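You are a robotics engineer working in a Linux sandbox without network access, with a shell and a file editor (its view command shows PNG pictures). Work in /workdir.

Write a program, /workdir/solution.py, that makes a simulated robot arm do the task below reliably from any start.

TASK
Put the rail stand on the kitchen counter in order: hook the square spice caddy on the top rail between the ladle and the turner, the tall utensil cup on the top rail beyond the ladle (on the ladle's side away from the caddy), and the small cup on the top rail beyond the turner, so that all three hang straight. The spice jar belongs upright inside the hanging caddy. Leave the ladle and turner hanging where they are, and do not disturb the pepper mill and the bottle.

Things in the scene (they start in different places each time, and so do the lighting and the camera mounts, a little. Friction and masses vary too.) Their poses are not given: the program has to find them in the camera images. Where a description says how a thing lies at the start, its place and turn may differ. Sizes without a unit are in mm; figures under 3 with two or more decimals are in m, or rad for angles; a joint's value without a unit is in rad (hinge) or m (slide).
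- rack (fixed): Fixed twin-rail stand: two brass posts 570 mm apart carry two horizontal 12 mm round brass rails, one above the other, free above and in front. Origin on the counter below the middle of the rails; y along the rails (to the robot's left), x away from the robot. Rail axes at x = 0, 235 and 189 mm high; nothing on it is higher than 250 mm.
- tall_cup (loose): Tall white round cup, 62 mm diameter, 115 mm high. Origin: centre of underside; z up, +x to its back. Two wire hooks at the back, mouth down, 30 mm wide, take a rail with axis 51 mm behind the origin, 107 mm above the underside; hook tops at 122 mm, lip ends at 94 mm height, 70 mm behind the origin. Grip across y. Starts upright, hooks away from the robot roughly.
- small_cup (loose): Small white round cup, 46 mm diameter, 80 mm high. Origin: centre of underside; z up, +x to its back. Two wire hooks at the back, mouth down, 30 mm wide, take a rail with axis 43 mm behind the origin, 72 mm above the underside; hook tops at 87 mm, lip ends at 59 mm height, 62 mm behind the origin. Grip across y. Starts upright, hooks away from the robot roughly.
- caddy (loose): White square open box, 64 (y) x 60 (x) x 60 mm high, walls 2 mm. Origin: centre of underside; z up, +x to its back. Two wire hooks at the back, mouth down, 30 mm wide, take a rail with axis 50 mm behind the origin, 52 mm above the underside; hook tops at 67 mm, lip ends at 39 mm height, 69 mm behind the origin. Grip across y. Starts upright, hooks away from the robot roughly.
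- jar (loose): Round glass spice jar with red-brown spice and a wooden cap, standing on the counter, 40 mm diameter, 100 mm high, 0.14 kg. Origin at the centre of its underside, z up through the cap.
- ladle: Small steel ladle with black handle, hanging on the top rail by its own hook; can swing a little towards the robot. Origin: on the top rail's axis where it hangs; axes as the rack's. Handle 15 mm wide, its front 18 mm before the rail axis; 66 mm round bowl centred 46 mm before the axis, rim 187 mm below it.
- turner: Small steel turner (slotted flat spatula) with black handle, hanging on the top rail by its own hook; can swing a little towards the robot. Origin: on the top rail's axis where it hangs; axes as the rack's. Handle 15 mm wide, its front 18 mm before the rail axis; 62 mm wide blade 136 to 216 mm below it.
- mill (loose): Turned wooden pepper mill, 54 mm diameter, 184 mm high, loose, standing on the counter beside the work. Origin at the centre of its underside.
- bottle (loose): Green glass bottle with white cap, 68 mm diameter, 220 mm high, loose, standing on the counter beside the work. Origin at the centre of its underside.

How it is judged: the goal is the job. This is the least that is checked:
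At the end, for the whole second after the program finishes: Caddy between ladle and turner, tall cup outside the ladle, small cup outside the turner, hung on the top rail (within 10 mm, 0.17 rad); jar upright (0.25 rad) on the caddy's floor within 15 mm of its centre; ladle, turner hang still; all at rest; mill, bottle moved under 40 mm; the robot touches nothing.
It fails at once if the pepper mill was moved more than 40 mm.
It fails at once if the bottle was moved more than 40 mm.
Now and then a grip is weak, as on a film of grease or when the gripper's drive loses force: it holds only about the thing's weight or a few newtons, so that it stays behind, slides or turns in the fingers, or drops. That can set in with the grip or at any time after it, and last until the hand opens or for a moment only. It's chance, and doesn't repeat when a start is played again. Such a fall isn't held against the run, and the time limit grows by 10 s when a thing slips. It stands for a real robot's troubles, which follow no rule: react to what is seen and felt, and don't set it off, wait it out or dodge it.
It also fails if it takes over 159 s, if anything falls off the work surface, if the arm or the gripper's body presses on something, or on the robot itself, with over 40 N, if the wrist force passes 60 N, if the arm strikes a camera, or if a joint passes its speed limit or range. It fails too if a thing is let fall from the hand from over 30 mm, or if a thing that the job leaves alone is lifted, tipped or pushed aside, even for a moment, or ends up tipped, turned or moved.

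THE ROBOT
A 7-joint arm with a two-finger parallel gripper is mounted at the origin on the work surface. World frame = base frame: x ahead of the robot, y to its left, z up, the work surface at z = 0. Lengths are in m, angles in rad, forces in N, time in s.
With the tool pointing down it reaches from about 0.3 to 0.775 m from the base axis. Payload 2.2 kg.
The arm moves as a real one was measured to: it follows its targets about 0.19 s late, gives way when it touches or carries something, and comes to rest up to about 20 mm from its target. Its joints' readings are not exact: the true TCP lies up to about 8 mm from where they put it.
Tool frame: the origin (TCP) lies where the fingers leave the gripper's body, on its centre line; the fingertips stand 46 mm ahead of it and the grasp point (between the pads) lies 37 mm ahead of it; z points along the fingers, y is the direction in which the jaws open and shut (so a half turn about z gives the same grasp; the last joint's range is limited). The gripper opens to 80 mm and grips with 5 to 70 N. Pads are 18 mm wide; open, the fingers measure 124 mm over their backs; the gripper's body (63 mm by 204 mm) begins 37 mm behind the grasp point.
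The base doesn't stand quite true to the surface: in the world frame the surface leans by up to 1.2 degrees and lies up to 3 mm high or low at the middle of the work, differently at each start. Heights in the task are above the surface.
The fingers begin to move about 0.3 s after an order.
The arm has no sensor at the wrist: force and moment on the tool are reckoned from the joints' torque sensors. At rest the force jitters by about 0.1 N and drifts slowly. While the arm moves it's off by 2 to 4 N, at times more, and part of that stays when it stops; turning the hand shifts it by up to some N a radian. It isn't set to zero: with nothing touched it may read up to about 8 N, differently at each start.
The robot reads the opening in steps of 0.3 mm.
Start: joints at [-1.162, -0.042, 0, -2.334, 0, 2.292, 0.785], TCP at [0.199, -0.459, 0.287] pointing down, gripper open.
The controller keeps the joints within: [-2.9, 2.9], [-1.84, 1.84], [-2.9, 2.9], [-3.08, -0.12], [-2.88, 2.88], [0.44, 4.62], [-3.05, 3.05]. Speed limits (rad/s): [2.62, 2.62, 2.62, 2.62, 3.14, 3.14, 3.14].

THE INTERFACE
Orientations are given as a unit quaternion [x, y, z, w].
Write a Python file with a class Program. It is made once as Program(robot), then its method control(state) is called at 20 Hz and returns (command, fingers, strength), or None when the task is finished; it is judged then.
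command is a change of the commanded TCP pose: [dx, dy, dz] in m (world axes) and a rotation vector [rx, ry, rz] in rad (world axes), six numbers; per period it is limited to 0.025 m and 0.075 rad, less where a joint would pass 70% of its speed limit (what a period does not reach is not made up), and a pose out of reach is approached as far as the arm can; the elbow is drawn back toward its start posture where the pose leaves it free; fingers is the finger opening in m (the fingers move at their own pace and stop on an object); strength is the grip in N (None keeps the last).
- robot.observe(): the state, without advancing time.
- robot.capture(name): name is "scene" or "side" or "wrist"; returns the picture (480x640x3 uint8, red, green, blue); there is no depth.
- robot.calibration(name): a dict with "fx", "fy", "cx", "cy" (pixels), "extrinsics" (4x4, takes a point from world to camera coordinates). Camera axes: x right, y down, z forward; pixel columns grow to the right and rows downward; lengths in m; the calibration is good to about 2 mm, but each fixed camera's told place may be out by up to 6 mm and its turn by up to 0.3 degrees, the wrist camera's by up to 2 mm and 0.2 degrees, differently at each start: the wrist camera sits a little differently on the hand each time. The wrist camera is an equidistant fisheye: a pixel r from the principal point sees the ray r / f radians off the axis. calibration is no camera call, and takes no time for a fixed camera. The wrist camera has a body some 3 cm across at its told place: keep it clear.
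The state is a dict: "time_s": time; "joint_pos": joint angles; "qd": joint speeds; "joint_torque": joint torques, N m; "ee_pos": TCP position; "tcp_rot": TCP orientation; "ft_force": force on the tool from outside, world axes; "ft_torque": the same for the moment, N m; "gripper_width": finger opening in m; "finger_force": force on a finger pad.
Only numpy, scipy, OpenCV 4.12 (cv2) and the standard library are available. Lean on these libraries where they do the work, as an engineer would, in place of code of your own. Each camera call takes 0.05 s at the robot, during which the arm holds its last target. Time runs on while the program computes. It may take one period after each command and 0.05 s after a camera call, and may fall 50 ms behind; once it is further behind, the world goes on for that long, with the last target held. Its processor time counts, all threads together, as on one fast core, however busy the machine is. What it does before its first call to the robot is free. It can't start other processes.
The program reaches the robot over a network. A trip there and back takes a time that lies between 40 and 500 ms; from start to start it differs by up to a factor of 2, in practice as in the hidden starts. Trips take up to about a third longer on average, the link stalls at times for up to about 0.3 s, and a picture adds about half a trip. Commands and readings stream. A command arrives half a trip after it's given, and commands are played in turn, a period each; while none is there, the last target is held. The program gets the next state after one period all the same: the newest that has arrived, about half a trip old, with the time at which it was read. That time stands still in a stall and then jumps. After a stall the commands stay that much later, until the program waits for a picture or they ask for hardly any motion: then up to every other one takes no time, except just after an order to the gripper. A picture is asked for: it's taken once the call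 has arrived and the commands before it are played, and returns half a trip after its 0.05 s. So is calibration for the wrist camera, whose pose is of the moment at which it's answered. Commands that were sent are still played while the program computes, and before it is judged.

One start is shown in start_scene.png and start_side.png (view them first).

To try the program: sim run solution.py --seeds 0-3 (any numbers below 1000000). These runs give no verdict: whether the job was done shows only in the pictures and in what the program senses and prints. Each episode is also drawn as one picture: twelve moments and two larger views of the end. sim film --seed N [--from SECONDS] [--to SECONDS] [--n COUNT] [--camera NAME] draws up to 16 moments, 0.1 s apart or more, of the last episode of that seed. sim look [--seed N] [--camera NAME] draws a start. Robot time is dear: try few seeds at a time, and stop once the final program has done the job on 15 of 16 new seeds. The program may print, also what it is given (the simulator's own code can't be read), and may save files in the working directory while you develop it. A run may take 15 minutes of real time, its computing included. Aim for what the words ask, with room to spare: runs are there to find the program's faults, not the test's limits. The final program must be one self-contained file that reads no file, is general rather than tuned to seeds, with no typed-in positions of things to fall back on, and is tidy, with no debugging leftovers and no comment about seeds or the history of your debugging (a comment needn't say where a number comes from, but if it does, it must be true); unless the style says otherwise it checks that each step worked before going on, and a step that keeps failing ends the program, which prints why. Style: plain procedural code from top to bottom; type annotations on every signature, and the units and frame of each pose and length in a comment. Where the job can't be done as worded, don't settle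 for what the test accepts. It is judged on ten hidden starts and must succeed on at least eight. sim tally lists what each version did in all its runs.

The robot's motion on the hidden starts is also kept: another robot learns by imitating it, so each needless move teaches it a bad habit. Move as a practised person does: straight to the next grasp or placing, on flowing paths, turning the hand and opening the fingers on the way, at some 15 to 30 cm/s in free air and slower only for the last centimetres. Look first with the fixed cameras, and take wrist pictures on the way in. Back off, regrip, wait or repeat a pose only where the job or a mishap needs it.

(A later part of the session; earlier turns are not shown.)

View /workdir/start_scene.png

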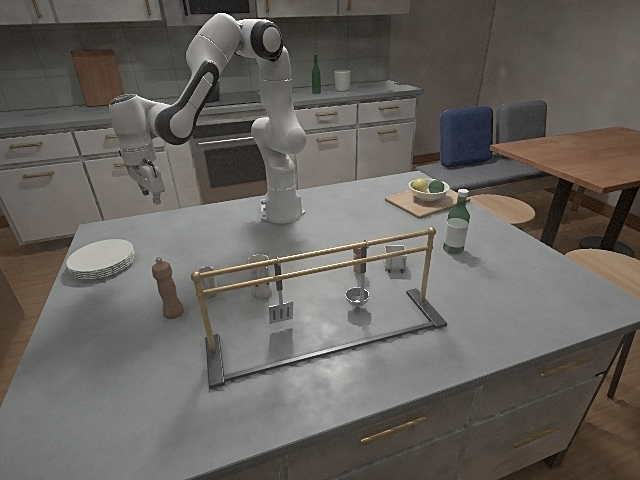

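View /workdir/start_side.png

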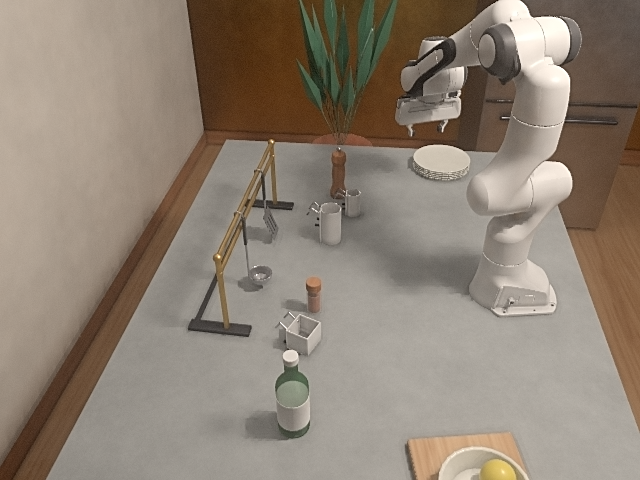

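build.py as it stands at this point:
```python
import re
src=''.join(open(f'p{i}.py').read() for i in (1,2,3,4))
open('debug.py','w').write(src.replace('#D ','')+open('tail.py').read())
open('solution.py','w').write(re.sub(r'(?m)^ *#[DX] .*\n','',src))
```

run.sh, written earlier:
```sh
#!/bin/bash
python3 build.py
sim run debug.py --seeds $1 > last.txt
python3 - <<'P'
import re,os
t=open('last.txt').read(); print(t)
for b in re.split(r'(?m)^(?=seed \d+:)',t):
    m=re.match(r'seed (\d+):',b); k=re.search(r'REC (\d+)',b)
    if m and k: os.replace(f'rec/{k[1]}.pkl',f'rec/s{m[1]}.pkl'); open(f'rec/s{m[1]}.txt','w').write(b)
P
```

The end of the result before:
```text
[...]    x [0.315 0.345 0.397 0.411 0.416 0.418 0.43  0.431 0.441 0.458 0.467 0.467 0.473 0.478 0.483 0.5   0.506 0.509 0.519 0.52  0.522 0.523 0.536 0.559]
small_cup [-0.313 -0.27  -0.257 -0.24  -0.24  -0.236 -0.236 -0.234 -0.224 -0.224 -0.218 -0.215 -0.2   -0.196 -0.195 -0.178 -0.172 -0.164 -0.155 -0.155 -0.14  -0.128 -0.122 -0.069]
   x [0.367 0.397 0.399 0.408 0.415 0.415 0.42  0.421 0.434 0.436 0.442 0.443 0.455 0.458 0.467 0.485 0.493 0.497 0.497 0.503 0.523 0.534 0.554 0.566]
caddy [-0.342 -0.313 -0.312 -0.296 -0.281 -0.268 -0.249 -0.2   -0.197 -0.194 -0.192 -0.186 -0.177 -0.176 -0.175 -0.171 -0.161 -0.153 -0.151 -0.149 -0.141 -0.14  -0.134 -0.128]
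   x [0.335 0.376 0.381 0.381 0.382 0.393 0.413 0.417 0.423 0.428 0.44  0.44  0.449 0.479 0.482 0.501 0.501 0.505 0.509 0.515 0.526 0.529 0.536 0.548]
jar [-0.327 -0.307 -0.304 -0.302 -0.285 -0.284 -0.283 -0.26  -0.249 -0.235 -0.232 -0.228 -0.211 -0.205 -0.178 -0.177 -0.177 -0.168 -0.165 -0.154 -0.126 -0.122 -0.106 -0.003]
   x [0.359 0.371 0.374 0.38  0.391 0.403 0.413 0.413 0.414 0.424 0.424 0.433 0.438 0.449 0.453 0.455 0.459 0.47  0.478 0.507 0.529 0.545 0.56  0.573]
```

```bash
cd /workdir && ./run.sh 2003 | grep -v "REC\|printed"; cat > ends.py <<'E'
import sys,glob,cv2,os,numpy as np
ims=[]
for k in sys.argv[1:]:
    f=max(glob.glob(f'pics/film_*_{k}.png'),key=os.path.getmtime);im=cv2.imread(f)
    a=cv2.resize(im[450:675,900:1200][55:190,40:280],None,fx=2.5,fy=2.5,interpolation=cv2.INTER_CUBIC)
    a=cv2.copyMakeBorder(a,0,450-a.shape[0],0,0,cv2.BORDER_CONSTANT);cv2.putText(a,k,(10,400),0,1,(0,255,255),2)
    ims.append(np.hstack([a,im[675:1125]]))
cv2.imwrite('m1.png',np.vstack(ims))
E
python3 ends.py 2000 2001 2002 2003
```

View /workdir/m1.png

```text
seed 2003: ran (41.56 s, 2.06 s of it while the program computed)
  peaks (forces smoothed over 0.04 s; joint_speed as a share of its limit): {'wrist_N': 3.49, 'joint_speed': 0.52}
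      look small_cup 4.8 0.76 [ 4.13 -4.58 -4.89] [576.  10.  -5.] -0.54 -0.41
          grasp [-0.01 -0.02  0.1   0.   -0.3   0.  ] 0.003 True 0.022
          in 6.09 miss [-3.69 -0.48  2.79] dF [-0.34 -2.07  0.11]
          gripped 6.78 0.0038 35 [1.46 1.56 1.31]
          held scores [0.61, 0.56, 0.5]
      hang small_cup 9.3 held 0.61 [  -0.4   -0.6    0.5 -305.2  -30.4] rail 0.71 [-7.15 -1.39 -1.71] -1.7 y -0.19 ff 35
          in 10.89 miss [-2.43  1.96  5.  ] dF [ 0.05 -1.97  3.43]
          travel [652.  -3.   0. 511.]
      look tall_cup 14.9 0.7 [ 0.78 -2.98 -6.13] [481. 359.  -6.] -0.6 -0.59
      check ['small_cup'] [0.33]
          in 16.18 miss [-1.89 -2.49  4.66] dF [ 1.11 -1.17 -1.24]
          gripped 16.88 0.0622 40 [ 0.23 -1.31  3.01]
          held scores [0.7, 0.67, 0.5]
      hang tall_cup 19.3 held 0.7 [-2.7  1.4  0.6 11.9 -7.9] rail 0.77 [ 6.23  1.36 -2.35] -4.1 y 0.19 ff 40
          in 20.47 miss [-3.75  1.17  4.  ] dF [-1.17  0.3  -0.14]
      look caddy 23.3 0.82 [-2.13 -1.38 -5.03] [447. 189.  -5.] 0.8 0.82
      check ['tall_cup'] [0.4]
          in 24.74 miss [-3.45  0.09  4.67] dF [-0.94  2.52  1.54]
          gripped 25.28 0.064 40 [-0.6   1.09  4.22]
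          held scores [0.61, 0.52, 0.4]
      hang caddy 28.1 held 0.61 [ -0.3   0.3   0.1 -11.2  -8.6] rail 0.75 [-2.67 -0.35  0.47] -3.6 y -0.0 ff 40
          in 29.24 miss [-1.91  0.66  4.73] dF [ 3.6  -0.5   2.02]
      look jar 32.1 0.6 [-4.92 -3.03 -2.59] [ 426. -165.   -3.] 0.0 0.0
      check ['caddy'] [0.41]
          in 33.45 miss [-1.6   1.43  5.16] dF [0.68 1.12 0.51]
          gripped 34.2 0.0387 40 [-1.82  1.19  1.69]
      jar 36.8 held 0.48 [-1.2  0.7 -2.4 -0.   0. ] caddy 0.46 [ 1.41 -1.11  8.34] ff 40
          in 38.12 miss [ 1.51 -0.46  5.81] dF [ 0.98 -1.85 -3.07]
      check ['tall_cup', 'small_cup', 'caddy', 'jar'] [0.45 0.34 0.3  0.45]
    all three hang on the rail, and the jar stands in the caddy
seed 2003 drawn, picture: /workdir/pics/film_58_2003.png
1 run
```

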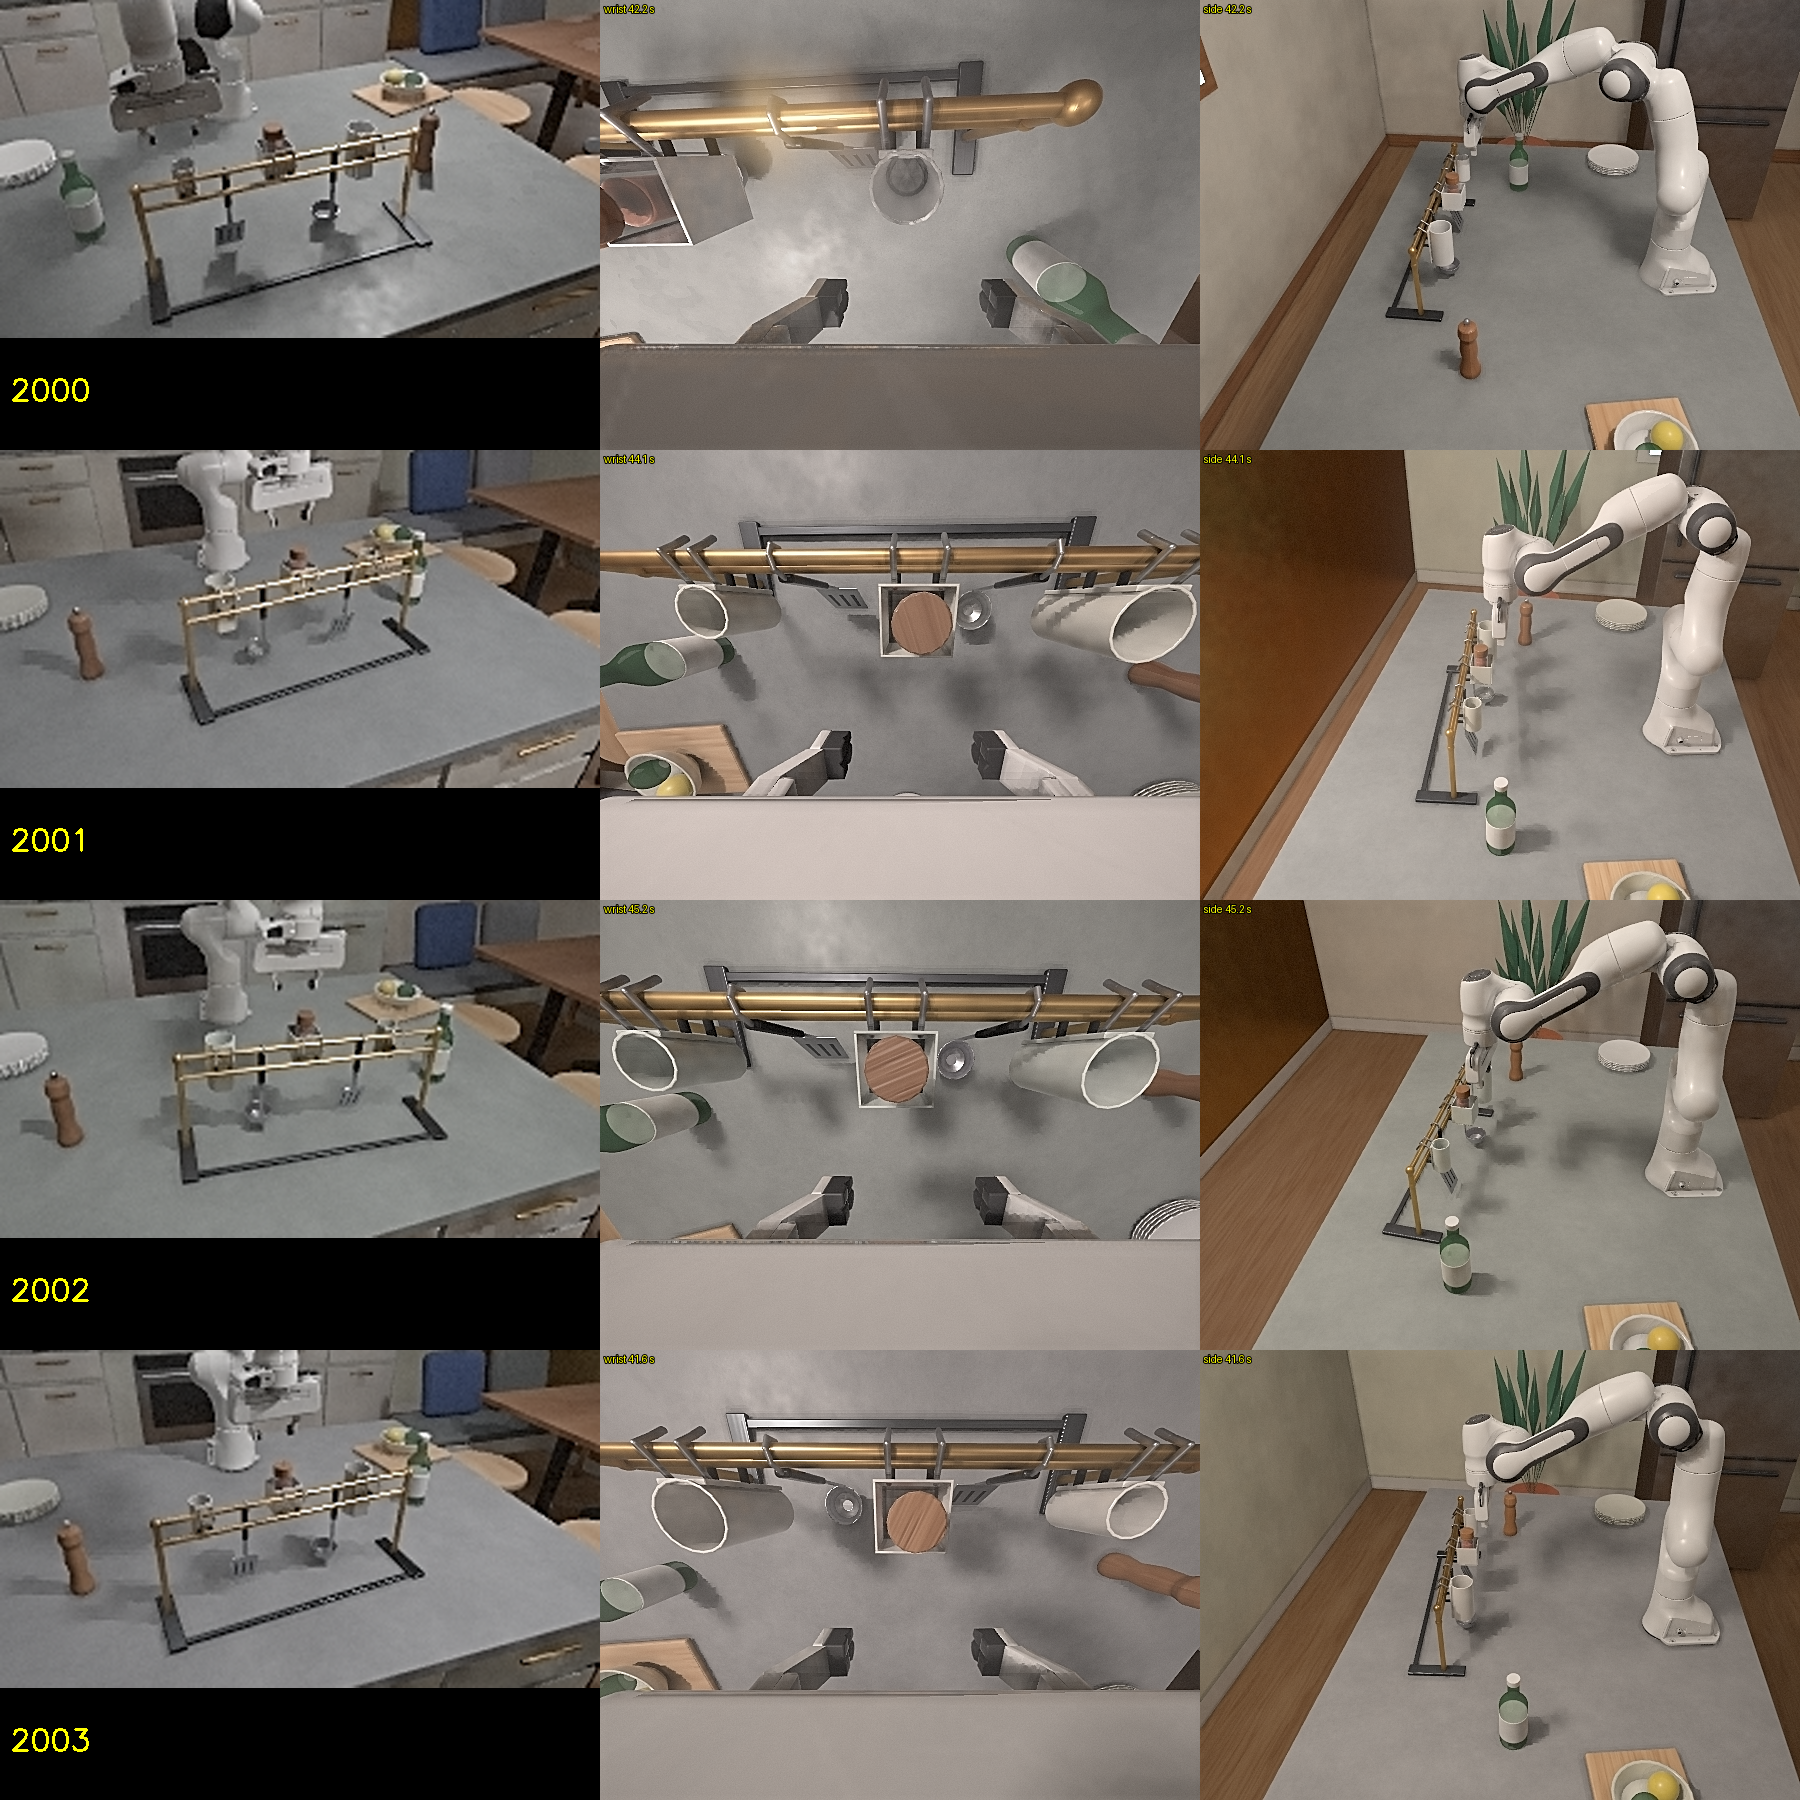

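```bash
cd /workdir && python3 build.py && awk 'length>120' solution.py; md5sum solution.py && sim run solution.py --seeds 3000-3003 | tee fin2.txt | grep -v drawn; python3 ends.py 3000 3001 3002 3003
```

View /workdir/m1.png

```text
813f95758c968991cf01599641a62a54  solution.py
seed 3000: ran (65.27 s, 3.53 s of it while the program computed)
  peaks (forces smoothed over 0.04 s; joint_speed as a share of its limit): {'wrist_N': 8.48, 'joint_speed': 0.37}
  printed:
    the caddy slipped out of the fingers
    the caddy slipped out of the fingers
    all three hang on the rail, and the jar stands in the caddy
seed 3001: ran (45.58 s, 3.35 s of it while the program computed)
  peaks (forces smoothed over 0.04 s; joint_speed as a share of its limit): {'wrist_N': 9.67, 'joint_speed': 0.38}
  printed:
    the grip on the caddy is not to be trusted: setting it down
    the grip on the jar is not to be trusted: setting it down
    all three hang on the rail, and the jar stands in the caddy
seed 3002: ran (42.81 s, 2.69 s of it while the program computed)
  peaks (forces smoothed over 0.04 s; joint_speed as a share of its limit): {'wrist_N': 7.28, 'joint_speed': 0.39}
  printed:
    all three hang on the rail, and the jar stands in the caddy
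seed 3003: ran (41.48 s, 2.85 s of it while the program computed)
  peaks (forces smoothed over 0.04 s; joint_speed as a share of its limit): {'wrist_N': 6.88, 'joint_speed': 0.41}
  printed:
    all three hang on the rail, and the jar stands in the caddy
4 run
```

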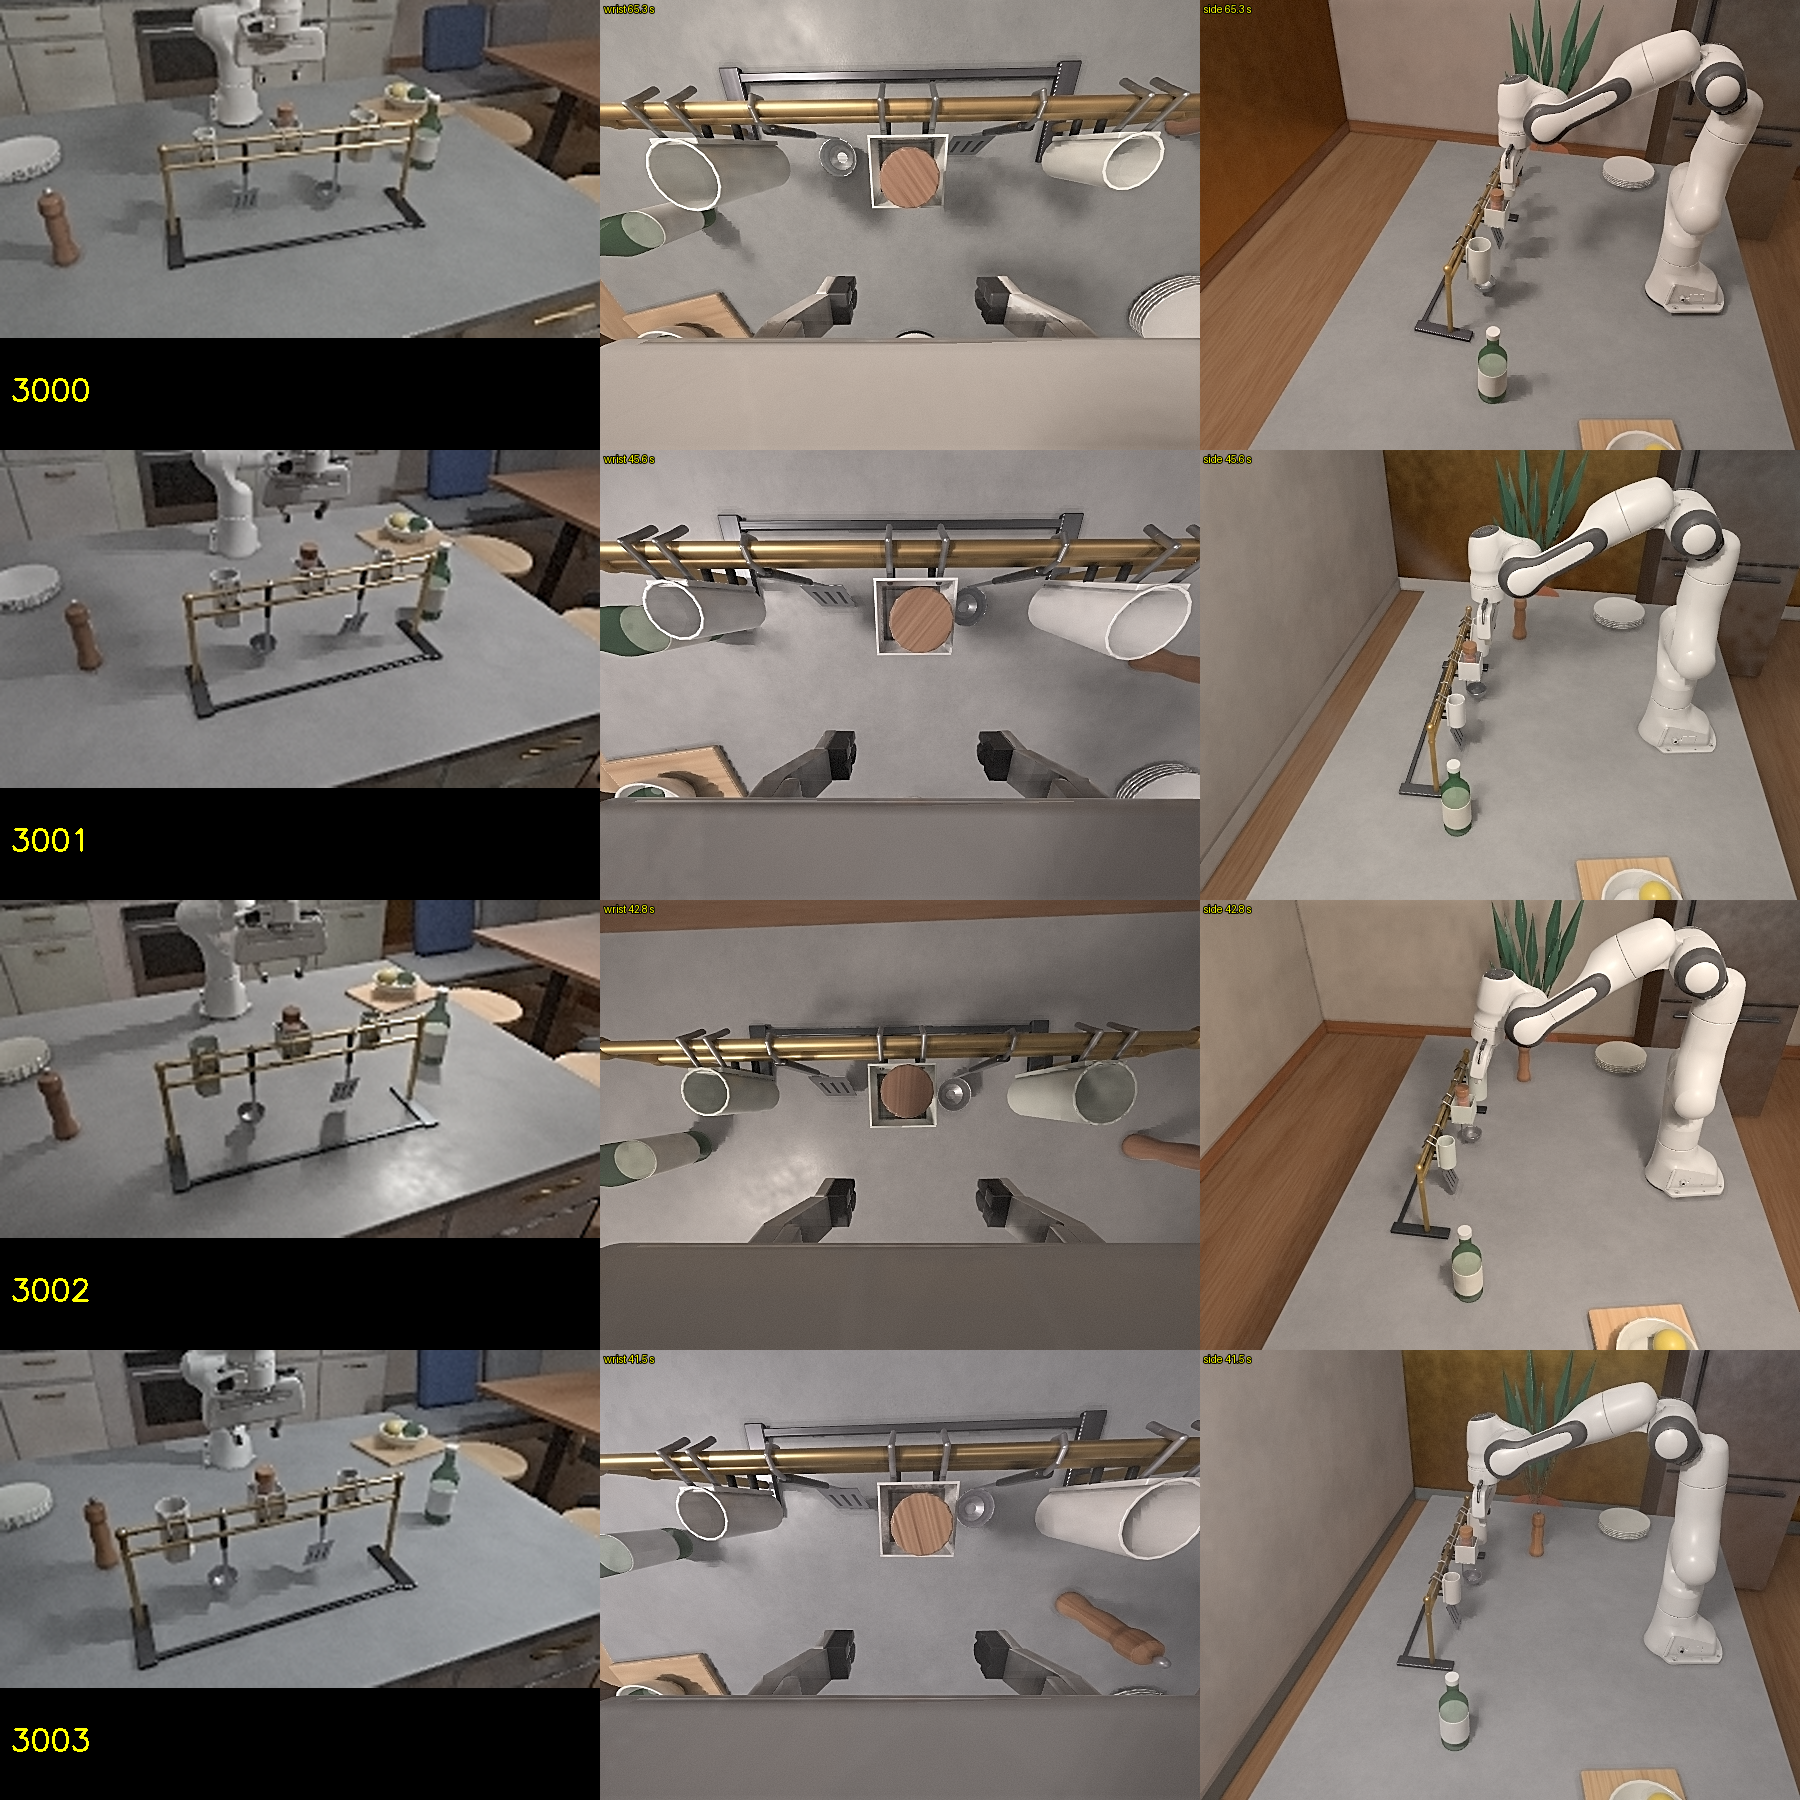

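View /workdir/pics/film_62_3000.png

```bash
cd /workdir && ls pics/*3000*
```

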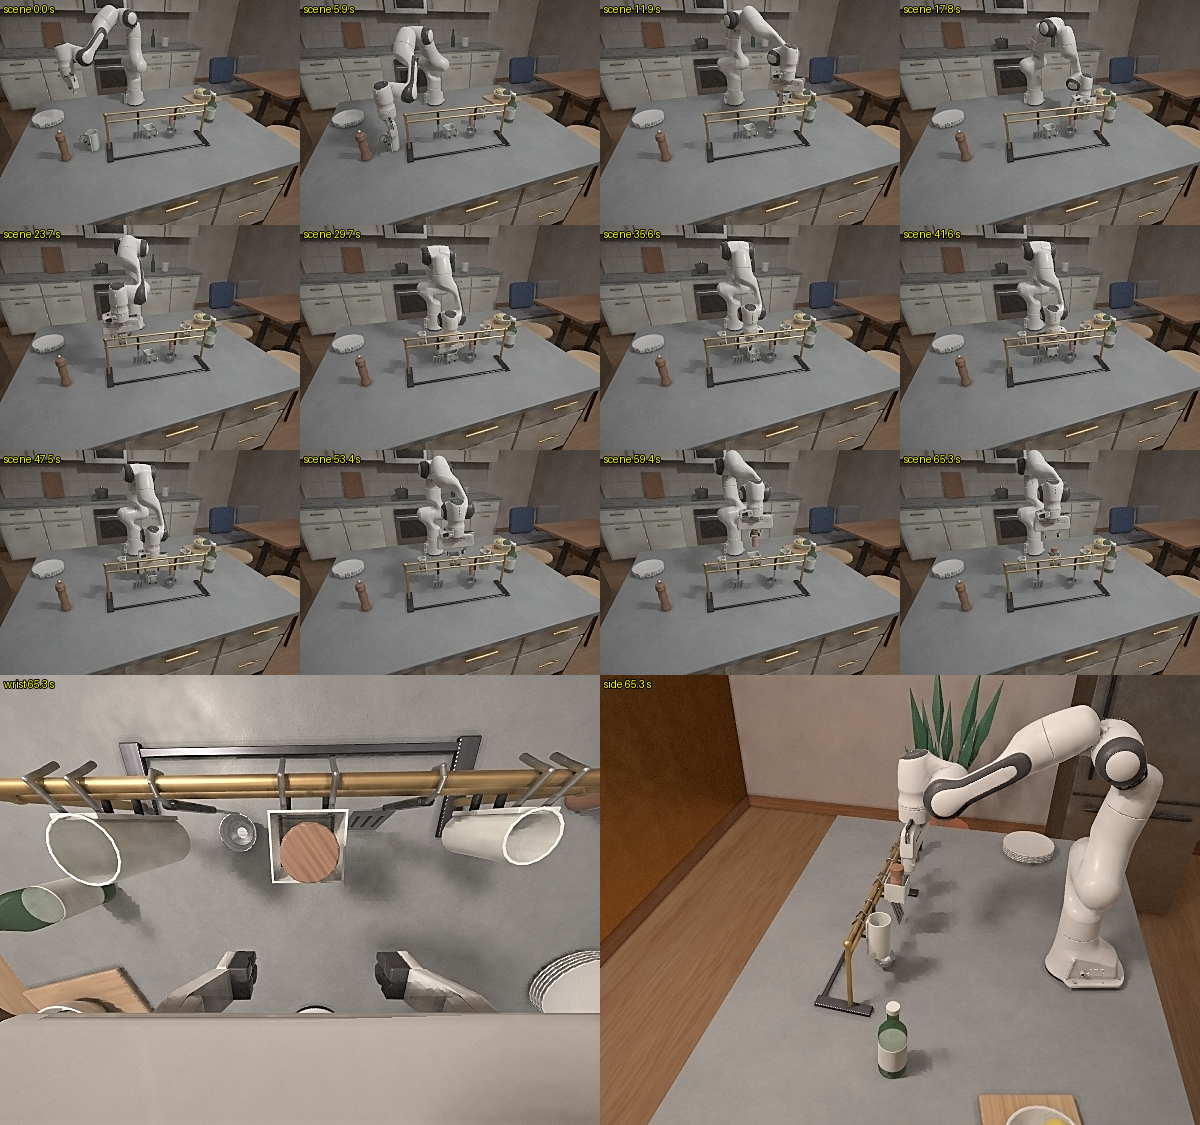

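```text
pics/film_62_3000.png
```

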